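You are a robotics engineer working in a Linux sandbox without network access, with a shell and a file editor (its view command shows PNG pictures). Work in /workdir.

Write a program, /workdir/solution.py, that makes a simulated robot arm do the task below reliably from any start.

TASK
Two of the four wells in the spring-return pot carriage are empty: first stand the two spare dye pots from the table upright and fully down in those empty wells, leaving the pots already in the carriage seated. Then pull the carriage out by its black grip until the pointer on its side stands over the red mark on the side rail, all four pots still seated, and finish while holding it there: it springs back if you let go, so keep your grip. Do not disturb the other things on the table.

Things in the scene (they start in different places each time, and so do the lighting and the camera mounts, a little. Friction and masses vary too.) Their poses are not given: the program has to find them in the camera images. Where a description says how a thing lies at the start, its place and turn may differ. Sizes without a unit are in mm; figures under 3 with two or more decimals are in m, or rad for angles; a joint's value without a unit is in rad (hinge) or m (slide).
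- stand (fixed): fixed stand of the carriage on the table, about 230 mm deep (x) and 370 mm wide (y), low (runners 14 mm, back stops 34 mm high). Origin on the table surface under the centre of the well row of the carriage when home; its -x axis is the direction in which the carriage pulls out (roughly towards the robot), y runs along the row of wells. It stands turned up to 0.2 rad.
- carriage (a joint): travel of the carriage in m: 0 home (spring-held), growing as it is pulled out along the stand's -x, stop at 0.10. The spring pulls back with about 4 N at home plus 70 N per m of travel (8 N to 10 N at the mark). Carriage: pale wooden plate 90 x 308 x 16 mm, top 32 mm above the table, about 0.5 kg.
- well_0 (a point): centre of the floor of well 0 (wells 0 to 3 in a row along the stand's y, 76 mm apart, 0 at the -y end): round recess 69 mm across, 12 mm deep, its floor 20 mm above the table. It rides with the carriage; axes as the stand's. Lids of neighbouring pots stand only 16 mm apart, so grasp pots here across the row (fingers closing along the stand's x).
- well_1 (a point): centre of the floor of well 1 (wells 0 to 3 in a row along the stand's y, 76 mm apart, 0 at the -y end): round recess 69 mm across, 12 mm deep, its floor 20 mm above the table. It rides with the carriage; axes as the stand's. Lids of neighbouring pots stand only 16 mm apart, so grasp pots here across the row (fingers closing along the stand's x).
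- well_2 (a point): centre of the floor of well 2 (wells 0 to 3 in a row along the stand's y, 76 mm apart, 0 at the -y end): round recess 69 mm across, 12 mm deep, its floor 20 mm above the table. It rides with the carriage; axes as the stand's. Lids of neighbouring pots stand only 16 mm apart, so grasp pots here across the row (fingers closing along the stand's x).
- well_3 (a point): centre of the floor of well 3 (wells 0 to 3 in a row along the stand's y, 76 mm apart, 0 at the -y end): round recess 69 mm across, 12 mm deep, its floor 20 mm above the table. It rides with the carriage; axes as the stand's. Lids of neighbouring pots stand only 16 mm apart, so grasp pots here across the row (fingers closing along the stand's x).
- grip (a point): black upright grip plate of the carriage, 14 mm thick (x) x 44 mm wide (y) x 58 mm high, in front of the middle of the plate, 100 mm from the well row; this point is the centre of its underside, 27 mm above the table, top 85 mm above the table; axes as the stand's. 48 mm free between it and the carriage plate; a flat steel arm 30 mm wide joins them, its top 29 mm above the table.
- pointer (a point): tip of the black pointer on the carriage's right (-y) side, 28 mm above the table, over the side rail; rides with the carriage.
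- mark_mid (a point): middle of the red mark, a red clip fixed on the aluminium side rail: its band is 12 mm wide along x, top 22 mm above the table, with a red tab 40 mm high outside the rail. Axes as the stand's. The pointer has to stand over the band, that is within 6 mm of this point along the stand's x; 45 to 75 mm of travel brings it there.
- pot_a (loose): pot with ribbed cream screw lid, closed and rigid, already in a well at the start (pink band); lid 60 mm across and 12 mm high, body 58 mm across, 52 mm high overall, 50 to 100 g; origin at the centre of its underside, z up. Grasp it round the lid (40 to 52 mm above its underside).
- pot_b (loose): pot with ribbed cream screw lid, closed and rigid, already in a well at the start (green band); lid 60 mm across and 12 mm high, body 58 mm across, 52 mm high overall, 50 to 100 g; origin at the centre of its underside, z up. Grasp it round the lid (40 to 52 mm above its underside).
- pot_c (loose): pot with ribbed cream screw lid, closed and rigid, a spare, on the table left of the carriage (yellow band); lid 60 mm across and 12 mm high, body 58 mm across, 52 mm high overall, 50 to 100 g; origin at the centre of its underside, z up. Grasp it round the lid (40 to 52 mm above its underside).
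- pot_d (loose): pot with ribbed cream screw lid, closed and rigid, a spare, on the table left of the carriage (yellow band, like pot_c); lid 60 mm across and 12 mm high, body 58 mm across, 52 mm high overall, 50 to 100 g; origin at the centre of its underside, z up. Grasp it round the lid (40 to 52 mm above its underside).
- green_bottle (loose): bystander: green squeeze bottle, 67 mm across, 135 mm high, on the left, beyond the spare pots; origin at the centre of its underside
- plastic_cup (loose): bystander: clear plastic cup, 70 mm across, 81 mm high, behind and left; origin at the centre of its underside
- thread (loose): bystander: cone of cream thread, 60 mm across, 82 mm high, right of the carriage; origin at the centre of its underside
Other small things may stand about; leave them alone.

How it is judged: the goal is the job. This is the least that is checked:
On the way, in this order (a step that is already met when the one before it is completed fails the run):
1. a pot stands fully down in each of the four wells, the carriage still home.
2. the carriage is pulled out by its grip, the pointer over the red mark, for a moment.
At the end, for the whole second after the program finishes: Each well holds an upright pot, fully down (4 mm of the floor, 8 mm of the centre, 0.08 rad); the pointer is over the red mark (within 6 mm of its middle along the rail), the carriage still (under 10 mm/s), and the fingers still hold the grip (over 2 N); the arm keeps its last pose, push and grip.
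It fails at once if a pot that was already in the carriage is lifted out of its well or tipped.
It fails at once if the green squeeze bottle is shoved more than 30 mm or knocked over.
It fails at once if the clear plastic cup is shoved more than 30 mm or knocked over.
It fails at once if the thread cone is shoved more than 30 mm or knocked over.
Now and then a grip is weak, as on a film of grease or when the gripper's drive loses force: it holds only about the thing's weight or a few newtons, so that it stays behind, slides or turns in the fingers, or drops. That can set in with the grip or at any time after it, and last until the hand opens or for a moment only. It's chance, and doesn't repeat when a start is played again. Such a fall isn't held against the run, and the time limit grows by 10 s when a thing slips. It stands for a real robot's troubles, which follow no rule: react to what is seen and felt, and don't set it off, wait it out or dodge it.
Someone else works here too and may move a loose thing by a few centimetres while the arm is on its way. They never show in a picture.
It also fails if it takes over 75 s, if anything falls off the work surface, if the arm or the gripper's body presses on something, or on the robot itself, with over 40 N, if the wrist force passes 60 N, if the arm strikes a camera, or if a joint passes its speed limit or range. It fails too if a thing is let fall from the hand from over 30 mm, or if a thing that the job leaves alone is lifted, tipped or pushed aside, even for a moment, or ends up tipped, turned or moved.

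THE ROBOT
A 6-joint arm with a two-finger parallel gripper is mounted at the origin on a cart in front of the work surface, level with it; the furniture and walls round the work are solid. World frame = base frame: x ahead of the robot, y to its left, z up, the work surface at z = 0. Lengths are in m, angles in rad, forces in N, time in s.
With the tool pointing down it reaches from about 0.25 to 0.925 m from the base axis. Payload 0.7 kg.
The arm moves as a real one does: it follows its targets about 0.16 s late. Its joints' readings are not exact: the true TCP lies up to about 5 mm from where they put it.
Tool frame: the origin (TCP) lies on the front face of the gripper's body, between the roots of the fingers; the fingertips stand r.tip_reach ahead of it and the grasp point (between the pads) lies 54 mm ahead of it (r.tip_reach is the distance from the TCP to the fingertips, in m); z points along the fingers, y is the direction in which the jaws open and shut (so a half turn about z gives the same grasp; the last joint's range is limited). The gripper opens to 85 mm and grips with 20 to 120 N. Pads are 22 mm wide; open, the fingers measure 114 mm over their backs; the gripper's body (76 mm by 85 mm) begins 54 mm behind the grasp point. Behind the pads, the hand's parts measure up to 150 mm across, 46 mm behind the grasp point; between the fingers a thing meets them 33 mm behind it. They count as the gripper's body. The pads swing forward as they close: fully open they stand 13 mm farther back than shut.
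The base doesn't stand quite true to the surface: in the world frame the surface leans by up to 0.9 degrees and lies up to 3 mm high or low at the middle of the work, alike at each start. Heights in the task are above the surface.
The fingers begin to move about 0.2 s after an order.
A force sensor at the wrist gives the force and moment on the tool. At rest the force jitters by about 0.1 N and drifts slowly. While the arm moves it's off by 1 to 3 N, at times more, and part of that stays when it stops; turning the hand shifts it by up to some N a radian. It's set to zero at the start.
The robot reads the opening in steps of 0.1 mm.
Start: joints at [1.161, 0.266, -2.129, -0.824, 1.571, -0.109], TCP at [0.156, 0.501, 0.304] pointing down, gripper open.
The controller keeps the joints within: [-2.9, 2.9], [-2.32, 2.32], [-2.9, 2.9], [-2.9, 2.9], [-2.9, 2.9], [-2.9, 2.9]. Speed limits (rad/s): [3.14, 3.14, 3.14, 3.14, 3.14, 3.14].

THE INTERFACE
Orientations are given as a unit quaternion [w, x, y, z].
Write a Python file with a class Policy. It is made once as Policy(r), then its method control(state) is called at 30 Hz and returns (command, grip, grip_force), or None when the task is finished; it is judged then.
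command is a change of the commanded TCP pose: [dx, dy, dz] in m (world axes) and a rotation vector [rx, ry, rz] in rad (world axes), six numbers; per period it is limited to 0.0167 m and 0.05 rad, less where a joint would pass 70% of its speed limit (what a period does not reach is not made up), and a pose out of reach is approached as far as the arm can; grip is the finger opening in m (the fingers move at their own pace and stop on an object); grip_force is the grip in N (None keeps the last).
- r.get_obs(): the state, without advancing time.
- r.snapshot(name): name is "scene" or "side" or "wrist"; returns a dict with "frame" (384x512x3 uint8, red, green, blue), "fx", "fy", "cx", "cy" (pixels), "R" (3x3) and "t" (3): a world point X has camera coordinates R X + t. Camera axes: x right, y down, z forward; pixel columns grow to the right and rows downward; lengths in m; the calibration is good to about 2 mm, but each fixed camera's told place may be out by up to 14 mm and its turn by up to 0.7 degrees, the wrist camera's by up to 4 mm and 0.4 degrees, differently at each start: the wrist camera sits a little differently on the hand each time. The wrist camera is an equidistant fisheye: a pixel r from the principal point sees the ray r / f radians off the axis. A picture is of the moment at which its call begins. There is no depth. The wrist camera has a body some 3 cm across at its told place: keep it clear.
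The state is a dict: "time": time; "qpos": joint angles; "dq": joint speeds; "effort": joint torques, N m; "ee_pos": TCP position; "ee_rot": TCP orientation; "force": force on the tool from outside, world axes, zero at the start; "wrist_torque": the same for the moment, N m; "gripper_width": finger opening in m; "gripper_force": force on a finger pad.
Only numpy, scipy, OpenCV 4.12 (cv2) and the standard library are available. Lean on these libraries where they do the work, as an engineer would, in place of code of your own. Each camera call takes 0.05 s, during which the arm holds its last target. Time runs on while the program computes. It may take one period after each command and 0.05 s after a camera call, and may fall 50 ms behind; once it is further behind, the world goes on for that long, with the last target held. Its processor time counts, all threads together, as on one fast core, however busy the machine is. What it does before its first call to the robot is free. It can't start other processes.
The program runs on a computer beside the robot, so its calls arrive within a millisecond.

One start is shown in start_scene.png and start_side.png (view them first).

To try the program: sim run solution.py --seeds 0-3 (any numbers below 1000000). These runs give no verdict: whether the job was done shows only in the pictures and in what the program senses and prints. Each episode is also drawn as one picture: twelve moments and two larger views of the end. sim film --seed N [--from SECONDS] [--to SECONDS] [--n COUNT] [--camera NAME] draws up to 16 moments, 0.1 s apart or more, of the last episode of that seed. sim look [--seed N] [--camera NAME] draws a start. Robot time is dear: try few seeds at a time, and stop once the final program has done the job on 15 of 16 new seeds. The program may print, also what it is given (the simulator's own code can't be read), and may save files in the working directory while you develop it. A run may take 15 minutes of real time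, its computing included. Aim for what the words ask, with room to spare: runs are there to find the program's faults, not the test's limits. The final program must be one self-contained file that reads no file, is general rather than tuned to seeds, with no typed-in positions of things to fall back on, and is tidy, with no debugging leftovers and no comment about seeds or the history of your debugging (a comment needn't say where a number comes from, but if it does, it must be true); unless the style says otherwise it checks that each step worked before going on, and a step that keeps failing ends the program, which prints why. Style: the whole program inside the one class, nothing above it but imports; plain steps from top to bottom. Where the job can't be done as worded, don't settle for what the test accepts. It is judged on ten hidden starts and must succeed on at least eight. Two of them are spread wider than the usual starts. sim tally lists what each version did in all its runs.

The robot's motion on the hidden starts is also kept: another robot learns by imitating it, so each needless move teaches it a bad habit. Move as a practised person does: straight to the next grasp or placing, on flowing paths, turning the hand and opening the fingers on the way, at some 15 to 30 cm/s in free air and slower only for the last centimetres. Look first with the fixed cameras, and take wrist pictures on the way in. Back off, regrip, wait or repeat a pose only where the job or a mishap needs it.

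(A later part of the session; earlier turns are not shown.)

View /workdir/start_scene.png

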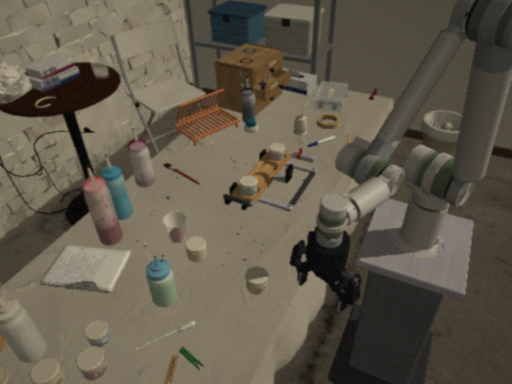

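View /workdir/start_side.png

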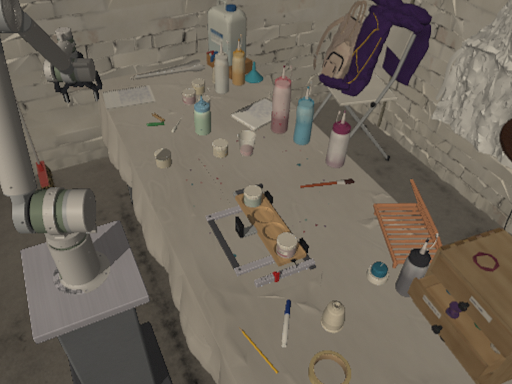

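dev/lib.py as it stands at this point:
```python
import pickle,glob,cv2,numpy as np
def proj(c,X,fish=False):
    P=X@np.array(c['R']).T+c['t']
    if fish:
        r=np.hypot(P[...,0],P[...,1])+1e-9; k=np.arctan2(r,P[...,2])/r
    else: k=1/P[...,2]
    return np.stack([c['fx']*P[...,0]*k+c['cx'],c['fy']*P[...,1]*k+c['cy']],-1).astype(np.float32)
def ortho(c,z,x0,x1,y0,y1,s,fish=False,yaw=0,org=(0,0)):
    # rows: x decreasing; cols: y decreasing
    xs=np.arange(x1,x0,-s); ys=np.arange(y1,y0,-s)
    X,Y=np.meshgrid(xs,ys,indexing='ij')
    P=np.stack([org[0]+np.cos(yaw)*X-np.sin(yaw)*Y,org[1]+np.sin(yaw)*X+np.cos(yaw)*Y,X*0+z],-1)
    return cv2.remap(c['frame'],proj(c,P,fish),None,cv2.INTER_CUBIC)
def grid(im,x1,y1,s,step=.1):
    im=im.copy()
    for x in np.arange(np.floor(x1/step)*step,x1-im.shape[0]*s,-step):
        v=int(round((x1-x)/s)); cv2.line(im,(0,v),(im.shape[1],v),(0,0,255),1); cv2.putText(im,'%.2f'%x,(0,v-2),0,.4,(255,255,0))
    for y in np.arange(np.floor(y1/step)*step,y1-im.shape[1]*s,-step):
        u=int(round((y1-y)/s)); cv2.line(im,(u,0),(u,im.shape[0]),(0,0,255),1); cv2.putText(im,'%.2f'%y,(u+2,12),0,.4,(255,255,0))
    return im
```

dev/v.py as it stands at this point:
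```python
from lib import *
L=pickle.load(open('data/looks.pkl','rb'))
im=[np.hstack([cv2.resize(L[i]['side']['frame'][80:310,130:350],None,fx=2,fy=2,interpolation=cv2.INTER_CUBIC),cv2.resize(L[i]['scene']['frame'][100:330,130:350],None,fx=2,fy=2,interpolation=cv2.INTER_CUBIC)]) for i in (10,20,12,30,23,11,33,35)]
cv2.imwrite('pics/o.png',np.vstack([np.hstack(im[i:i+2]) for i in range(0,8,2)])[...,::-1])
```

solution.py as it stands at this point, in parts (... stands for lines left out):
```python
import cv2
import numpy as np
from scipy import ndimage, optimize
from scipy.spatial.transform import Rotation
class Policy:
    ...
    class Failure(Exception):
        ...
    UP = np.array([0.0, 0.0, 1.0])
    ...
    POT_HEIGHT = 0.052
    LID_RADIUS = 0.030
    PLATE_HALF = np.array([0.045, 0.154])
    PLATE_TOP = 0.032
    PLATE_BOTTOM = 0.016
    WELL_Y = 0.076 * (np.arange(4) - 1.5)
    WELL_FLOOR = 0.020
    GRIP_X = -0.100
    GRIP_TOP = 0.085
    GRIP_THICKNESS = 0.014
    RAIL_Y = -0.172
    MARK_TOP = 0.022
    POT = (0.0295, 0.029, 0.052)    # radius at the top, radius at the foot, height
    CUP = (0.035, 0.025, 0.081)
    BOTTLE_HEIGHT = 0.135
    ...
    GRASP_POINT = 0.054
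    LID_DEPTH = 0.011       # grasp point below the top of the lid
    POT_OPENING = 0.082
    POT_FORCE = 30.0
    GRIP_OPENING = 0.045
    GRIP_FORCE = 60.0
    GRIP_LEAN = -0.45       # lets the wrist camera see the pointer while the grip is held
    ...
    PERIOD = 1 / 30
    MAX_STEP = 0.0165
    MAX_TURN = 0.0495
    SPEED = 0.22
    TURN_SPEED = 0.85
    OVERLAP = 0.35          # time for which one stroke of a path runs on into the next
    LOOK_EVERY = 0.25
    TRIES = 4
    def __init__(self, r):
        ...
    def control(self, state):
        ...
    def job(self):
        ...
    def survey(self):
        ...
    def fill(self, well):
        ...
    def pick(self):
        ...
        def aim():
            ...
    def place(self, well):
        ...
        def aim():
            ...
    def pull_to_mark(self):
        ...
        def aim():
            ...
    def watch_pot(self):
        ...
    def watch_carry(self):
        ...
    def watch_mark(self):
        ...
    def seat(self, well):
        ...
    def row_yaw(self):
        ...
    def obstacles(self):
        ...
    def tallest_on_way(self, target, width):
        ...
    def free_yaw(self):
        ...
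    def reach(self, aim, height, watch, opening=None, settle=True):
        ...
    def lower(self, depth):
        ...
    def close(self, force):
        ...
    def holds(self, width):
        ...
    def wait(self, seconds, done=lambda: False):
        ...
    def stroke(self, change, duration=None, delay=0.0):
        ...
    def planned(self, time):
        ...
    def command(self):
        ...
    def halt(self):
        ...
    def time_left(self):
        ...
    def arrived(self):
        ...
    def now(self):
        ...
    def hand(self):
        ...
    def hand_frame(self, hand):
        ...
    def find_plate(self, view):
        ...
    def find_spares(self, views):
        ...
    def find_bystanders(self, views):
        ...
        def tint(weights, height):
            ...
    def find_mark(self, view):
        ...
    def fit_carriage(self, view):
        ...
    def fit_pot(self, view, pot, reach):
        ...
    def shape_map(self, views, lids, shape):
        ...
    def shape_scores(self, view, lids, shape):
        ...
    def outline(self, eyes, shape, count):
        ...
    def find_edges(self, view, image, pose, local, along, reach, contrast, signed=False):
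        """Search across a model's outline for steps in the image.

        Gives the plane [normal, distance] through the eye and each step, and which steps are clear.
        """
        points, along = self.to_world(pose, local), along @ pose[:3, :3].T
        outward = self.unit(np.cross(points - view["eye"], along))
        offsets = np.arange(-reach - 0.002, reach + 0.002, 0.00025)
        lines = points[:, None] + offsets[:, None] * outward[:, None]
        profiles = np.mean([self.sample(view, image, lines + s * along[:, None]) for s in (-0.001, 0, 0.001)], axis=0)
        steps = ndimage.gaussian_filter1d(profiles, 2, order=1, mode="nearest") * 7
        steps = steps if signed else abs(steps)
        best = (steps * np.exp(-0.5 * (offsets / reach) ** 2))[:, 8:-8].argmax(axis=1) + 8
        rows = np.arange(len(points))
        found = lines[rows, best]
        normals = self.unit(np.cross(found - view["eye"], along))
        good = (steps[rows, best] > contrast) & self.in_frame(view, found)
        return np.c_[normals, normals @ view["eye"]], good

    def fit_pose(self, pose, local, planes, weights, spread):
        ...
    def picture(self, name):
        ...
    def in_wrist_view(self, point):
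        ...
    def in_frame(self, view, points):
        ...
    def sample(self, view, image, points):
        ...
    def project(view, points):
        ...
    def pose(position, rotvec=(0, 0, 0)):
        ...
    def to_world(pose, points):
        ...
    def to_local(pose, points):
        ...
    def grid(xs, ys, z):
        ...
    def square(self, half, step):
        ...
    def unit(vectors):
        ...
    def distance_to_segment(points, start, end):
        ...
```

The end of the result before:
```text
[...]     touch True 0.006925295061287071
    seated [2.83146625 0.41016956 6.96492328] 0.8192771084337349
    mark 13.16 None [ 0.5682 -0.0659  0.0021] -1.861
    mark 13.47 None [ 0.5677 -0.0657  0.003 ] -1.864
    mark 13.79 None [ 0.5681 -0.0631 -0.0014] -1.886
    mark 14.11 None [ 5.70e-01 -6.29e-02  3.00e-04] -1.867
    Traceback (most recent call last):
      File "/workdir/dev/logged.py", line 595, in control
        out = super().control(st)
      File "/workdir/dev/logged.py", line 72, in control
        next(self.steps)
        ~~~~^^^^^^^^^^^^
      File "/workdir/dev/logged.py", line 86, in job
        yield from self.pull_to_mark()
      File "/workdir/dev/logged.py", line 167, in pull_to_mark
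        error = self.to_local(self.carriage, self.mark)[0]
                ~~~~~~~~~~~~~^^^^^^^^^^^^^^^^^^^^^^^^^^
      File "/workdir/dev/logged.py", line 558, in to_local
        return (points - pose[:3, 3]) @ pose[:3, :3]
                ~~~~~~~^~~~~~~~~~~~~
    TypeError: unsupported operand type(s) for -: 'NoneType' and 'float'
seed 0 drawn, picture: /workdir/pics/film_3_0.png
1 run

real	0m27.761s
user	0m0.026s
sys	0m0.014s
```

```bash
cd /workdir; sed -i 's/steps = steps if signed else abs(steps)/steps = -steps if signed else abs(steps)/' solution.py; cat > dev/off.py <<'E'
from lib import *
import sys,time; sys.path.insert(0,'.')
from solution import Policy
np.set_printoptions(precision=4,suppress=True,linewidth=200)
class R:
    def __init__(s,c): s.c=c
    def get_obs(s): return s.c['obs']
    def snapshot(s,n): return s.c
def view(p,c):
    p.r.c=c; return p.picture(c['name'])
def tile(ims,n,path='pics/o.png'):
    ims=list(ims)
    while len(ims)%n: ims.append(ims[0]*0)
    cv2.imwrite(path,np.vstack([np.hstack(ims[i:i+n]) for i in range(0,len(ims),n)])[...,::-1])
def dots(im,px,col,k=1,r=1):
    for u in px.reshape(-1,2): cv2.circle(im,(int(round((u[0]+.5)*k-.5)),int(round((u[1]+.5)*k-.5))),r,col,-1)
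def plate(p,C):
    hx,hy=p.PLATE_HALF
    return p.to_world(C,[[s*hx,y,.032] for s in (-1,1) for y in np.linspace(-hy,hy,30)]+[[x,s*hy,.032] for s in (-1,1) for x in np.linspace(-hx,hx,9)]+[[.0345*np.cos(a),y+.0345*np.sin(a),.032] for y in p.WELL_Y for a in np.arange(0,6.28,.4)])
E
cat > dev/t3.py <<'E'
from off import *
log,pics=pickle.load(open('data/s0.pkl','rb'))
p=Policy(R(pics[0])); p.carriage=p.pose([.54,-.09,0],[0,0,-.22]); ims=[]
for c in pics[8:-1]:
    t0=time.process_time(); v=view(p,c); p.fit_carriage(v); dt=time.process_time()-t0
    print('%.2f'%c['obs']['time'],p.carriage[:3,3],p.carriage[:3,2],p.row_yaw().round(4),len(p.plate_edges[-1][0]) if p.plate_edges else 0,p.find_mark(v),'%.3f'%dt)
    im=c['frame'].copy(); dots(im,p.project(v,plate(p,p.carriage)),(0,255,255)); ims.append(im)
tile(ims[2:22],4)
for st,sp,o,g in log:
    if 3.7<st['time']<4.6 or 6.7<st['time']<8.6: print('%.2f'%st['time'],sp[2].round(4),st['ee_pos'][2].round(4),st['force'].round(1),o,st['gripper_width'],round(st['gripper_force'],1))
E
python3 dev/t3.py
```

View /workdir/pics/o.png

```text
4.34 [ 0.54 -0.09  0.  ] [ 0. -0.  1.] -1.7908 0 None 0.009
4.66 [ 0.54 -0.09  0.  ] [ 0. -0.  1.] -1.7908 0 None 0.005
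4.97 [ 0.5704 -0.0927  0.0025] [ 0.0001 -0.0002  1.    ] -1.6251 0 None 0.006
5.29 [ 0.5527 -0.0911 -0.0021] [0.0004 0.0001 1.    ] -1.7605 30 None 0.006
5.61 [ 0.5516 -0.0905  0.0001] [ 0.0024 -0.0006  1.    ] -1.7602 49 None 0.006
5.92 [ 0.5521 -0.0899 -0.001 ] [ 0.0038 -0.0041  1.    ] -1.7621 63 None 0.006
6.24 [ 0.5525 -0.0898 -0.0012] [ 0.0031 -0.0026  1.    ] -1.763 60 None 0.006
6.56 [ 0.5532 -0.0882 -0.0021] [0.002  0.0034 1.    ] -1.7654 60 [ 0.4468 -0.2425  0.0206] 0.006
6.88 [ 0.5532 -0.0878 -0.0018] [0.0022 0.0061 1.    ] -1.7651 57 [ 0.4475 -0.2421  0.0214] 0.007
7.36 [ 0.5533 -0.0875 -0.0015] [0.0026 0.0063 1.    ] -1.7644 54 [ 0.4479 -0.2419  0.0218] 0.006
9.01 [ 0.5534 -0.0883 -0.0016] [0.0019 0.0057 1.    ] -1.7672 52 None 0.006
9.32 [ 0.5529 -0.0905 -0.0006] [0.0014 0.0009 1.    ] -1.7664 38 None 0.006
9.64 [ 0.5529 -0.0905 -0.0005] [ 0.0018 -0.0016  1.    ] -1.7664 28 None 0.006
10.29 [ 0.5529 -0.0904 -0.0007] [ 0.0026 -0.002   1.    ] -1.7664 24 None 0.007
10.61 [ 0.553  -0.0904 -0.0005] [ 0.0036 -0.002   1.    ] -1.7659 26 None 0.006
10.93 [ 0.5532 -0.0906 -0.0005] [ 0.0043 -0.0015  1.    ] -1.7647 31 None 0.006
11.24 [ 0.553  -0.0905 -0.0006] [ 0.0046 -0.002   1.    ] -1.764 43 None 0.006
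11.56 [ 0.5528 -0.0904 -0.0007] [ 0.0047 -0.0025  1.    ] -1.7655 57 None 0.006
11.88 [ 0.5529 -0.0903 -0.0011] [ 0.0045 -0.003   1.    ] -1.7654 45 None 0.006
12.79 [ 0.553  -0.0901 -0.0011] [ 0.0046 -0.0035  1.    ] -1.7661 40 None 0.007
13.11 [ 0.5531 -0.0899 -0.0012] [ 0.0049 -0.0028  1.    ] -1.7664 41 None 0.006
13.43 [ 0.5532 -0.0897 -0.0012] [ 0.0052 -0.0011  1.    ] -1.7652 53 None 0.007
13.74 [ 0.5534 -0.0893 -0.0013] [0.0049 0.0019 1.    ] -1.7634 77 None 0.006
14.06 [ 0.5536 -0.089  -0.0017] [0.0044 0.0029 1.    ] -1.7621 55 [ 0.4476 -0.2435  0.0212] 0.006
14.78 [ 0.5537 -0.0886 -0.0017] [0.0045 0.0063 1.    ] -1.7616 43 [ 0.448  -0.2432  0.0217] 0.006
3.74 0.0985 0.1332 [ 0.4 -4.4 -1. ] 0.082 0.081939 0.0
3.77 0.0955 0.1278 [ 0.3 -4.6  0. ] 0.082 0.081939 0.0
3.81 0.0934 0.1228 [ 0.7 -4.2 -0.2] 0.082 0.081939 0.0
3.84 0.0923 0.1176 [ 1.  -3.8  0.3] 0.082 0.081939 0.0
3.88 0.0921 0.1124 [ 1.1 -3.6 -0.1] 0.082 0.081939 0.0
3.91 0.0921 0.1075 [ 1.  -3.8 -1.1] 0.0 0.081939 0.0
3.94 0.0921 0.1035 [ 0.1 -3.5 -1.6] 0.0 0.081939 0.0
3.98 0.0921 0.1004 [ 0.2 -4.1 -0.8] 0.0 0.081939 0.0
4.01 0.0921 0.0983 [ 0.4 -3.5 -0.7] 0.0 0.081939 0.0
4.04 0.0921 0.0968 [ 0.4 -3.9 -0.2] 0.0 0.081939 0.0
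4.08 0.0921 0.0959 [ 0.5 -4.  -0.1] 0.0 0.081939 0.0
4.11 0.0921 0.0954 [ 0.5 -3.9 -0.1] 0.0 0.081939 0.0
4.14 0.0921 0.095 [ 0.3 -4.3 -0.3] 0.0 0.07850700000000001 0.0
4.17 0.0921 0.0947 [ 0.4 -4.   0. ] 0.0 0.074074 0.0
4.21 0.0921 0.0945 [ 0.5 -4.  -0. ] 0.0 0.069498 0.0
4.24 0.0921 0.0943 [ 0.4 -4.   0.3] 0.0 0.06492200000000001 0.0
4.28 0.0921 0.0941 [-1.  -4.6  3.3] 0.0 0.06006 2.9
4.31 0.0925 0.0944 [-0.4 -3.8  5.9] 0.0 0.059202000000000005 30.8
4.34 0.0978 0.0944 [-1.  -4.1  8.6] 0.0 0.059202000000000005 31.4
4.42 0.1014 0.0944 [-1.2 -4.2  8.5] 0.0 0.059202000000000005 31.4
4.46 0.1058 0.0944 [-1.2 -4.2  8.5] 0.0 0.059202000000000005 31.4
4.49 0.1109 0.0945 [ 1.9 -3.2 -0.2] 0.0 0.059202000000000005 32.2
4.53 0.1166 0.0948 [ 0.9 -3.5 -2. ] 0.0 0.059202000000000005 32.4
4.56 0.1228 0.0961 [ 0.7 -3.4 -2.6] 0.0 0.059202000000000005 32.5
4.59 0.1295 0.0988 [ 0.7 -4.  -2.5] 0.0 0.059202000000000005 32.5
6.71 0.1924 0.201 [ 0.3 -3.7 -0.3] 0.0 0.059202000000000005 32.5
6.74 0.1884 0.2008 [-0.5 -4.2 -0.3] 0.0 0.059202000000000005 32.5
6.78 0.1839 0.2002 [-0.5 -4.7 -0.5] 0.0 0.059202000000000005 32.5
6.81 0.1789 0.1991 [ 0.3 -5.2 -0. ] 0.0 0.059202000000000005 32.5
6.84 0.1736 0.1969 [ 0.5 -5.   0.7] 0.0 0.059202000000000005 32.5
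6.88 0.1608 0.1937 [-0.  -4.8  0.3] 0.0 0.059202000000000005 32.5
6.96 0.1565 0.1839 [-0.6 -5.  -0.9] 0.0 0.059202000000000005 32.5
6.99 0.1528 0.1799 [-0.4 -4.5 -0.3] 0.0 0.059202000000000005 32.5
7.03 0.1498 0.1757 [-0.4 -4.8 -0.1] 0.0 0.059202000000000005 32.5
7.06 0.1476 0.1709 [-0.6 -4.5 -0.1] 0.0 0.059202000000000005 32.5
7.09 0.1638 0.1661 [-3.7 -6.2 14. ] 0.082 0.059202000000000005 34.1
7.12 0.1661 0.1631 [-2.8 -8.7 17.4] 0.082 0.059202000000000005 34.1
7.16 0.1661 0.1604 [ 0.4 -8.8 13.7] 0.082 0.059202000000000005 33.9
7.19 0.1661 0.159 [-0.5 -7.1  8.9] 0.082 0.059202000000000005 33.7
7.22 0.1661 0.1592 [ 1.8 -5.4  7.2] 0.082 0.059202000000000005 33.5
7.26 0.1661 0.1597 [ 0.4 -3.9  3.8] 0.082 0.059202000000000005 33.3
7.29 0.1661 0.1604 [-0.5 -3.9  0.7] 0.082 0.059202000000000005 33.1
7.33 0.1661 0.161 [-0.2 -4.1  0.1] 0.082 0.062777 0.0
7.36 0.1665 0.1618 [-0.5 -4.4 -0.1] 0.082 0.067353 0.0
7.44 0.1676 0.1638 [-0.7 -4.  -0.2] 0.082 0.07865 0.0
7.47 0.1694 0.1644 [-0.5 -4.1 -0. ] 0.082 0.081653 0.0
7.51 0.1717 0.1649 [-0.6 -3.9 -0.2] 0.082 0.081939 0.0
7.54 0.1745 0.1655 [-0.2 -3.7 -0.3] 0.082 0.081939 0.0
7.58 0.1774 0.1663 [-0.3 -4.  -0.7] 0.082 0.081939 0.0
7.61 0.1803 0.1675 [-0.5 -4.3 -0.8] 0.082 0.081939 0.0
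7.64 0.1831 0.1692 [-0.7 -4.5 -0.7] 0.082 0.081939 0.0
7.67 0.1854 0.1713 [-1.  -4.5 -0.4] 0.082 0.081939 0.0
7.71 0.1873 0.1737 [-0.7 -4.1 -0.3] 0.082 0.081939 0.0
7.74 0.1885 0.1764 [-0.8 -4.2 -0.1] 0.082 0.081939 0.0
7.78 0.1889 0.1792 [-0.6 -4.4 -0. ] 0.082 0.081939 0.0
7.81 0.1889 0.1819 [-0.1 -4.2 -0.2] 0.082 0.081939 0.0
7.84 0.1889 0.1844 [-0.2 -4.4  0.5] 0.082 0.081939 0.0
7.88 0.1889 0.1864 [-0.3 -3.9  0.7] 0.082 0.081939 0.0
7.91 0.1889 0.1879 [-0.7 -3.6  1.1] 0.082 0.081939 0.0
7.94 0.1889 0.1889 [-0.8 -4.2  1.1] 0.082 0.081939 0.0
7.97 0.1889 0.1892 [-1.  -4.7  0.2] 0.082 0.081939 0.0
8.01 0.1889 0.1891 [-0.9 -5.  -0.2] 0.082 0.081939 0.0
8.04 0.1889 0.1889 [-0.9 -4.3 -0.5] 0.082 0.081939 0.0
8.07 0.1889 0.1888 [-0.5 -3.6 -0.2] 0.082 0.081939 0.0
8.11 0.1889 0.1888 [-0.6 -4.6  0.5] 0.082 0.081939 0.0
8.14 0.1889 0.1888 [-1.3 -4.9  0.1] 0.082 0.081939 0.0
8.18 0.1889 0.1888 [-1.2 -3.8  0.1] 0.082 0.081939 0.0
8.21 0.1889 0.1888 [-1.7 -3.7  0.5] 0.082 0.081939 0.0
8.24 0.1889 0.1888 [-0.3 -4.3  0.4] 0.082 0.081939 0.0
8.28 0.1889 0.1888 [-0.1 -4.4 -0.1] 0.082 0.081939 0.0
8.31 0.1889 0.1888 [-0.6 -4.9 -0.1] 0.082 0.081939 0.0
8.34 0.1889 0.1888 [-0.9 -5.   1.1] 0.082 0.081939 0.0
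8.38 0.1889 0.1888 [-0.9 -5.4 -0.1] 0.082 0.081939 0.0
8.41 0.1889 0.1888 [-0.6 -4.7  0.4] 0.082 0.081939 0.0
8.44 0.1889 0.1888 [-1.3 -4.9 -0. ] 0.082 0.081939 0.0
8.47 0.1889 0.1888 [-1.4 -4.6  0.5] 0.082 0.081939 0.0
8.51 0.1889 0.1888 [-0.9 -2.9 -0.1] 0.082 0.081939 0.0
8.54 0.1889 0.1888 [-0.3 -4.3 -0.3] 0.082 0.081939 0.0
8.57 0.1889 0.1888 [-0.3 -4.6 -1. ] 0.082 0.081939 0.0
```

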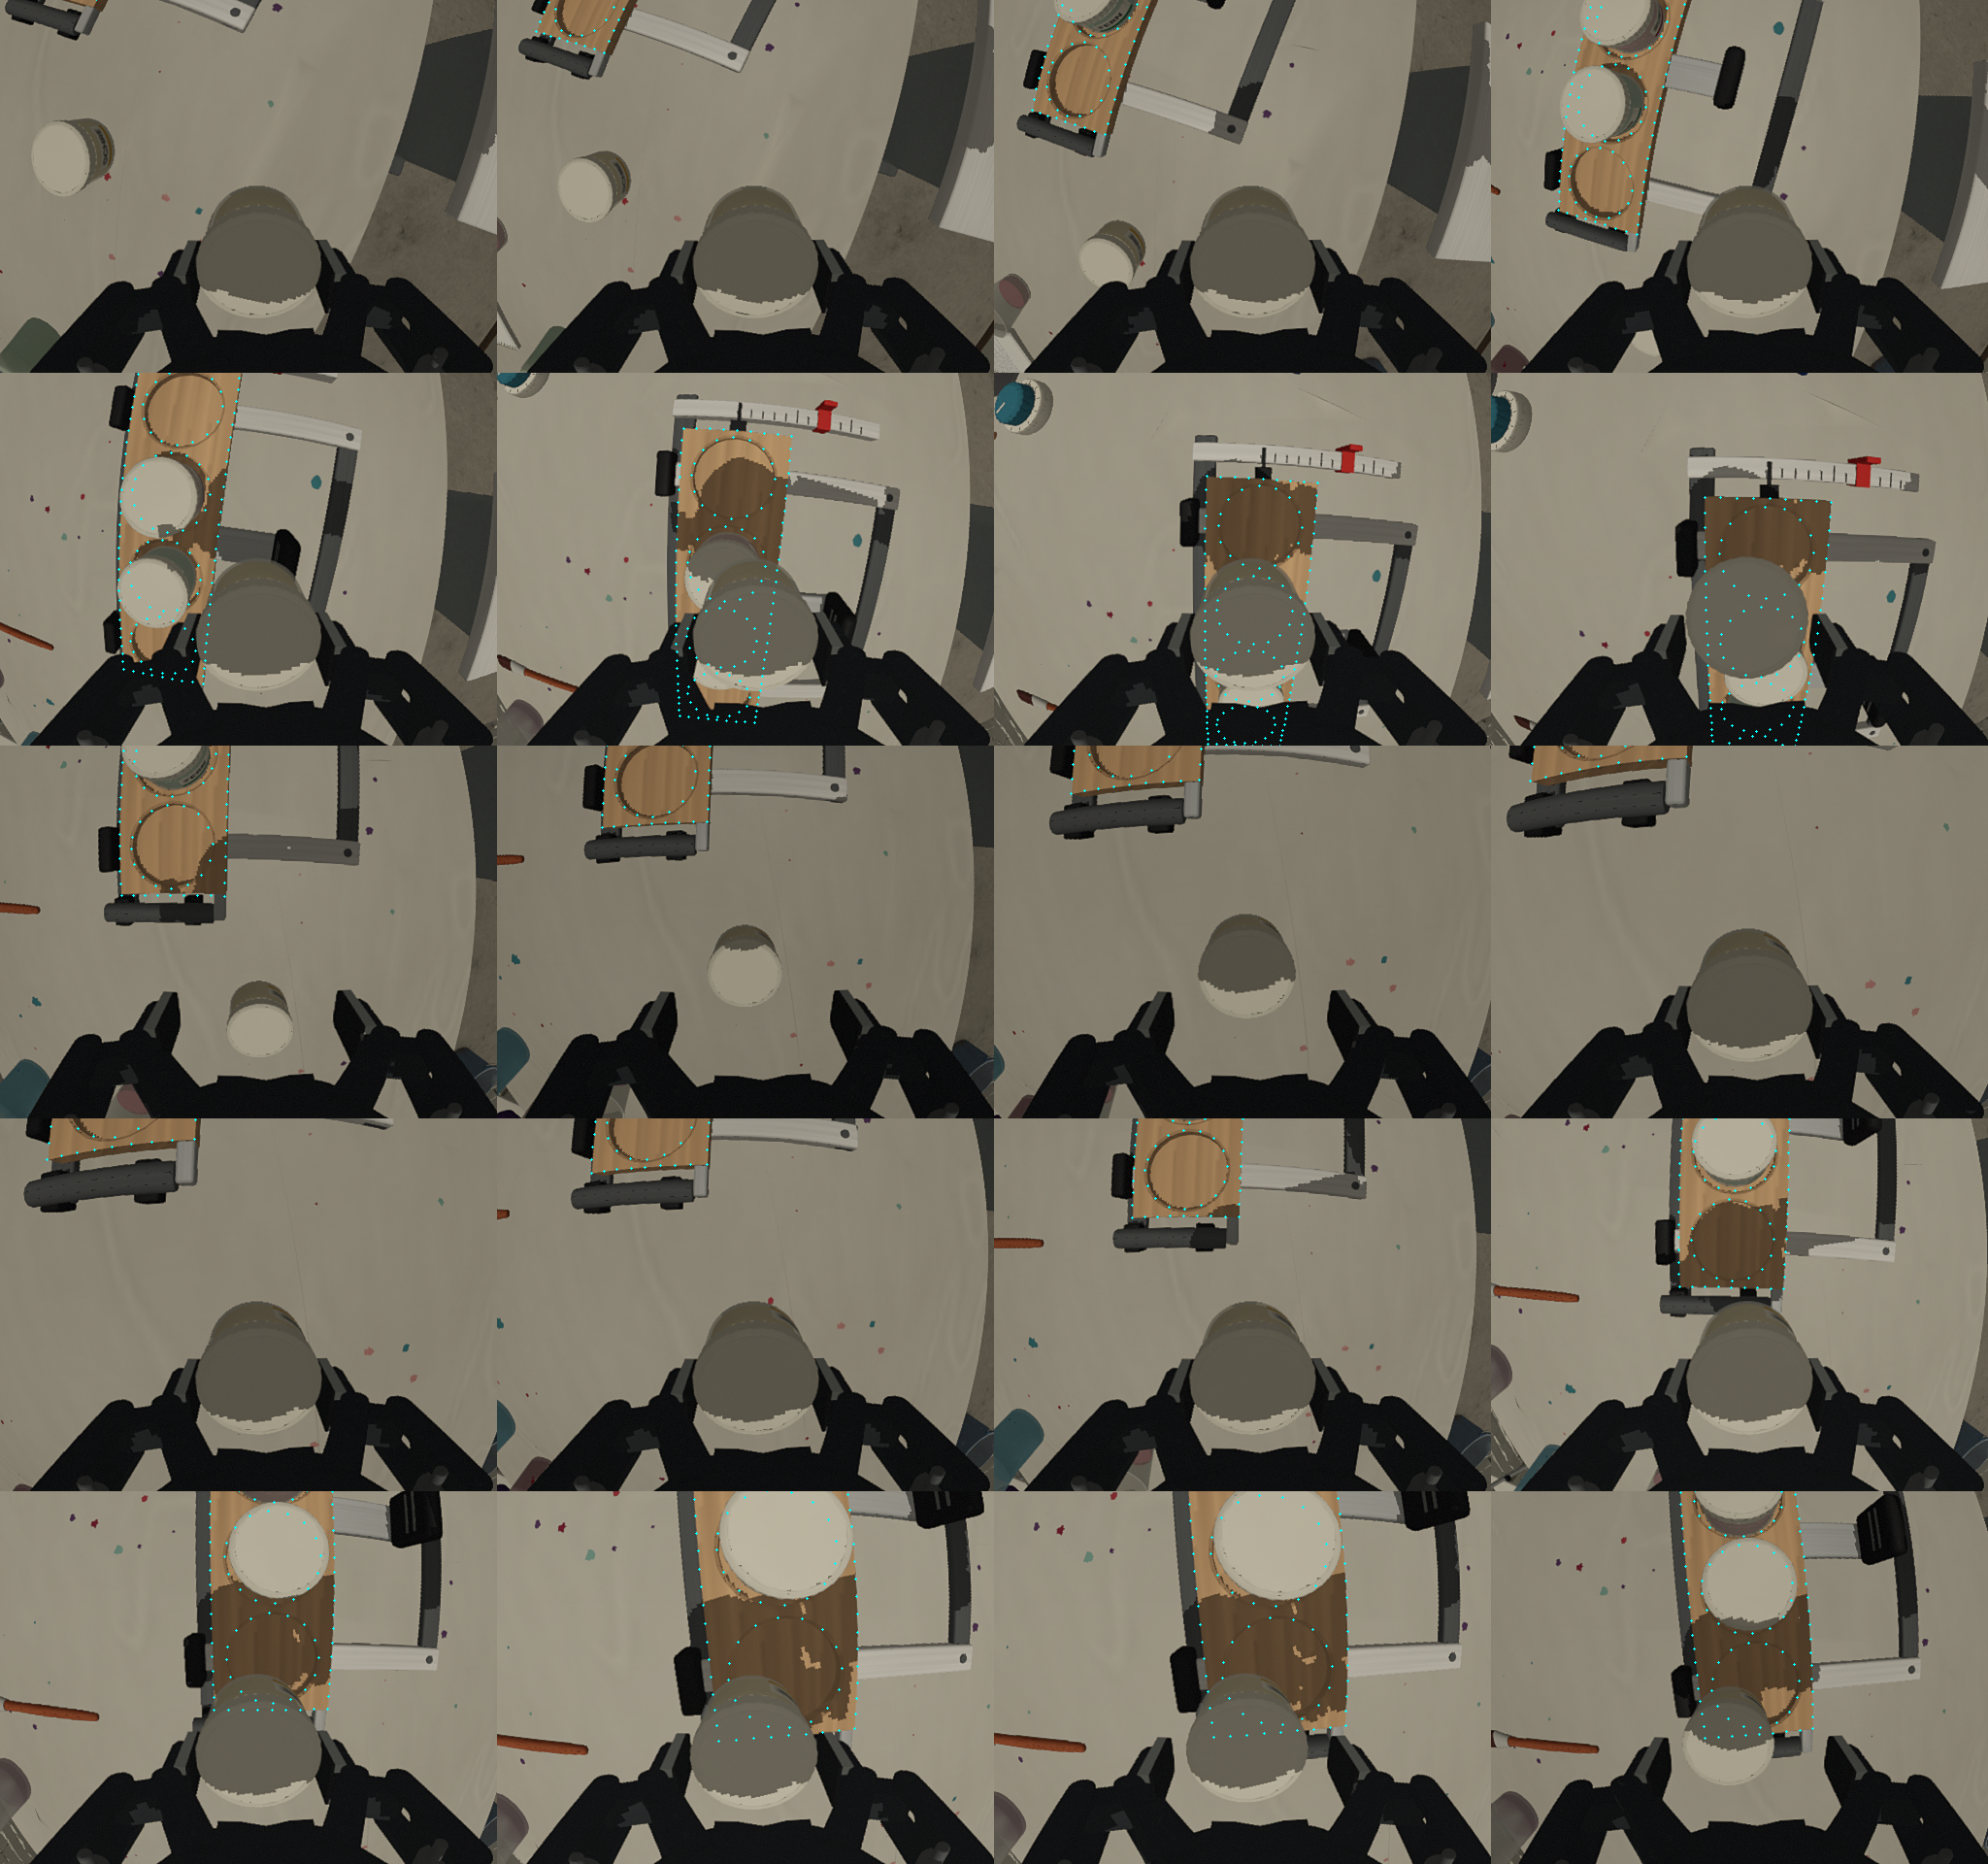

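```bash
cd /workdir; cat > dev/t4.py <<'E'
from off import *
log,pics=pickle.load(open('data/s0.pkl','rb'))
p=Policy(R(pics[0])); ims=[]
for i in (2,3,4,5,6,7,8,13,18,19,20,21):
    c=pics[i]; v=view(p,c); e=pics[i+1]['est']
    pot=v['hand']@e['held'] if i in (8,13,21) else e['pot']
    local, along, seen = (a[0] for a in p.outline(p.to_local(pot, v["eye"])[None], p.POT, 48))
    u=p.project(v,pot[:3,3]-[0,0,.012]); k=480/(.095*v['fx']/np.linalg.norm(pot[:3,3]-v['eye']))
    M=np.array([[k,0,240-k*u[0]],[0,k,240-k*u[1]]],np.float32)
    im=cv2.warpAffine(c['frame'],M,(480,480),flags=cv2.INTER_CUBIC); im=cv2.convertScaleAbs(im,alpha=1.8,beta=-90)
    dots(im,p.project(v,p.to_world(pot,local[seen]))@M[:,:2].T+M[:,2],(255,0,0)); cv2.putText(im,'%.4f'%pot[2,3],(0,20),0,.6,(0,0,255)); ims.append(im)
tile(ims,4)
E
python3 dev/t4.py
```

View /workdir/pics/o.png

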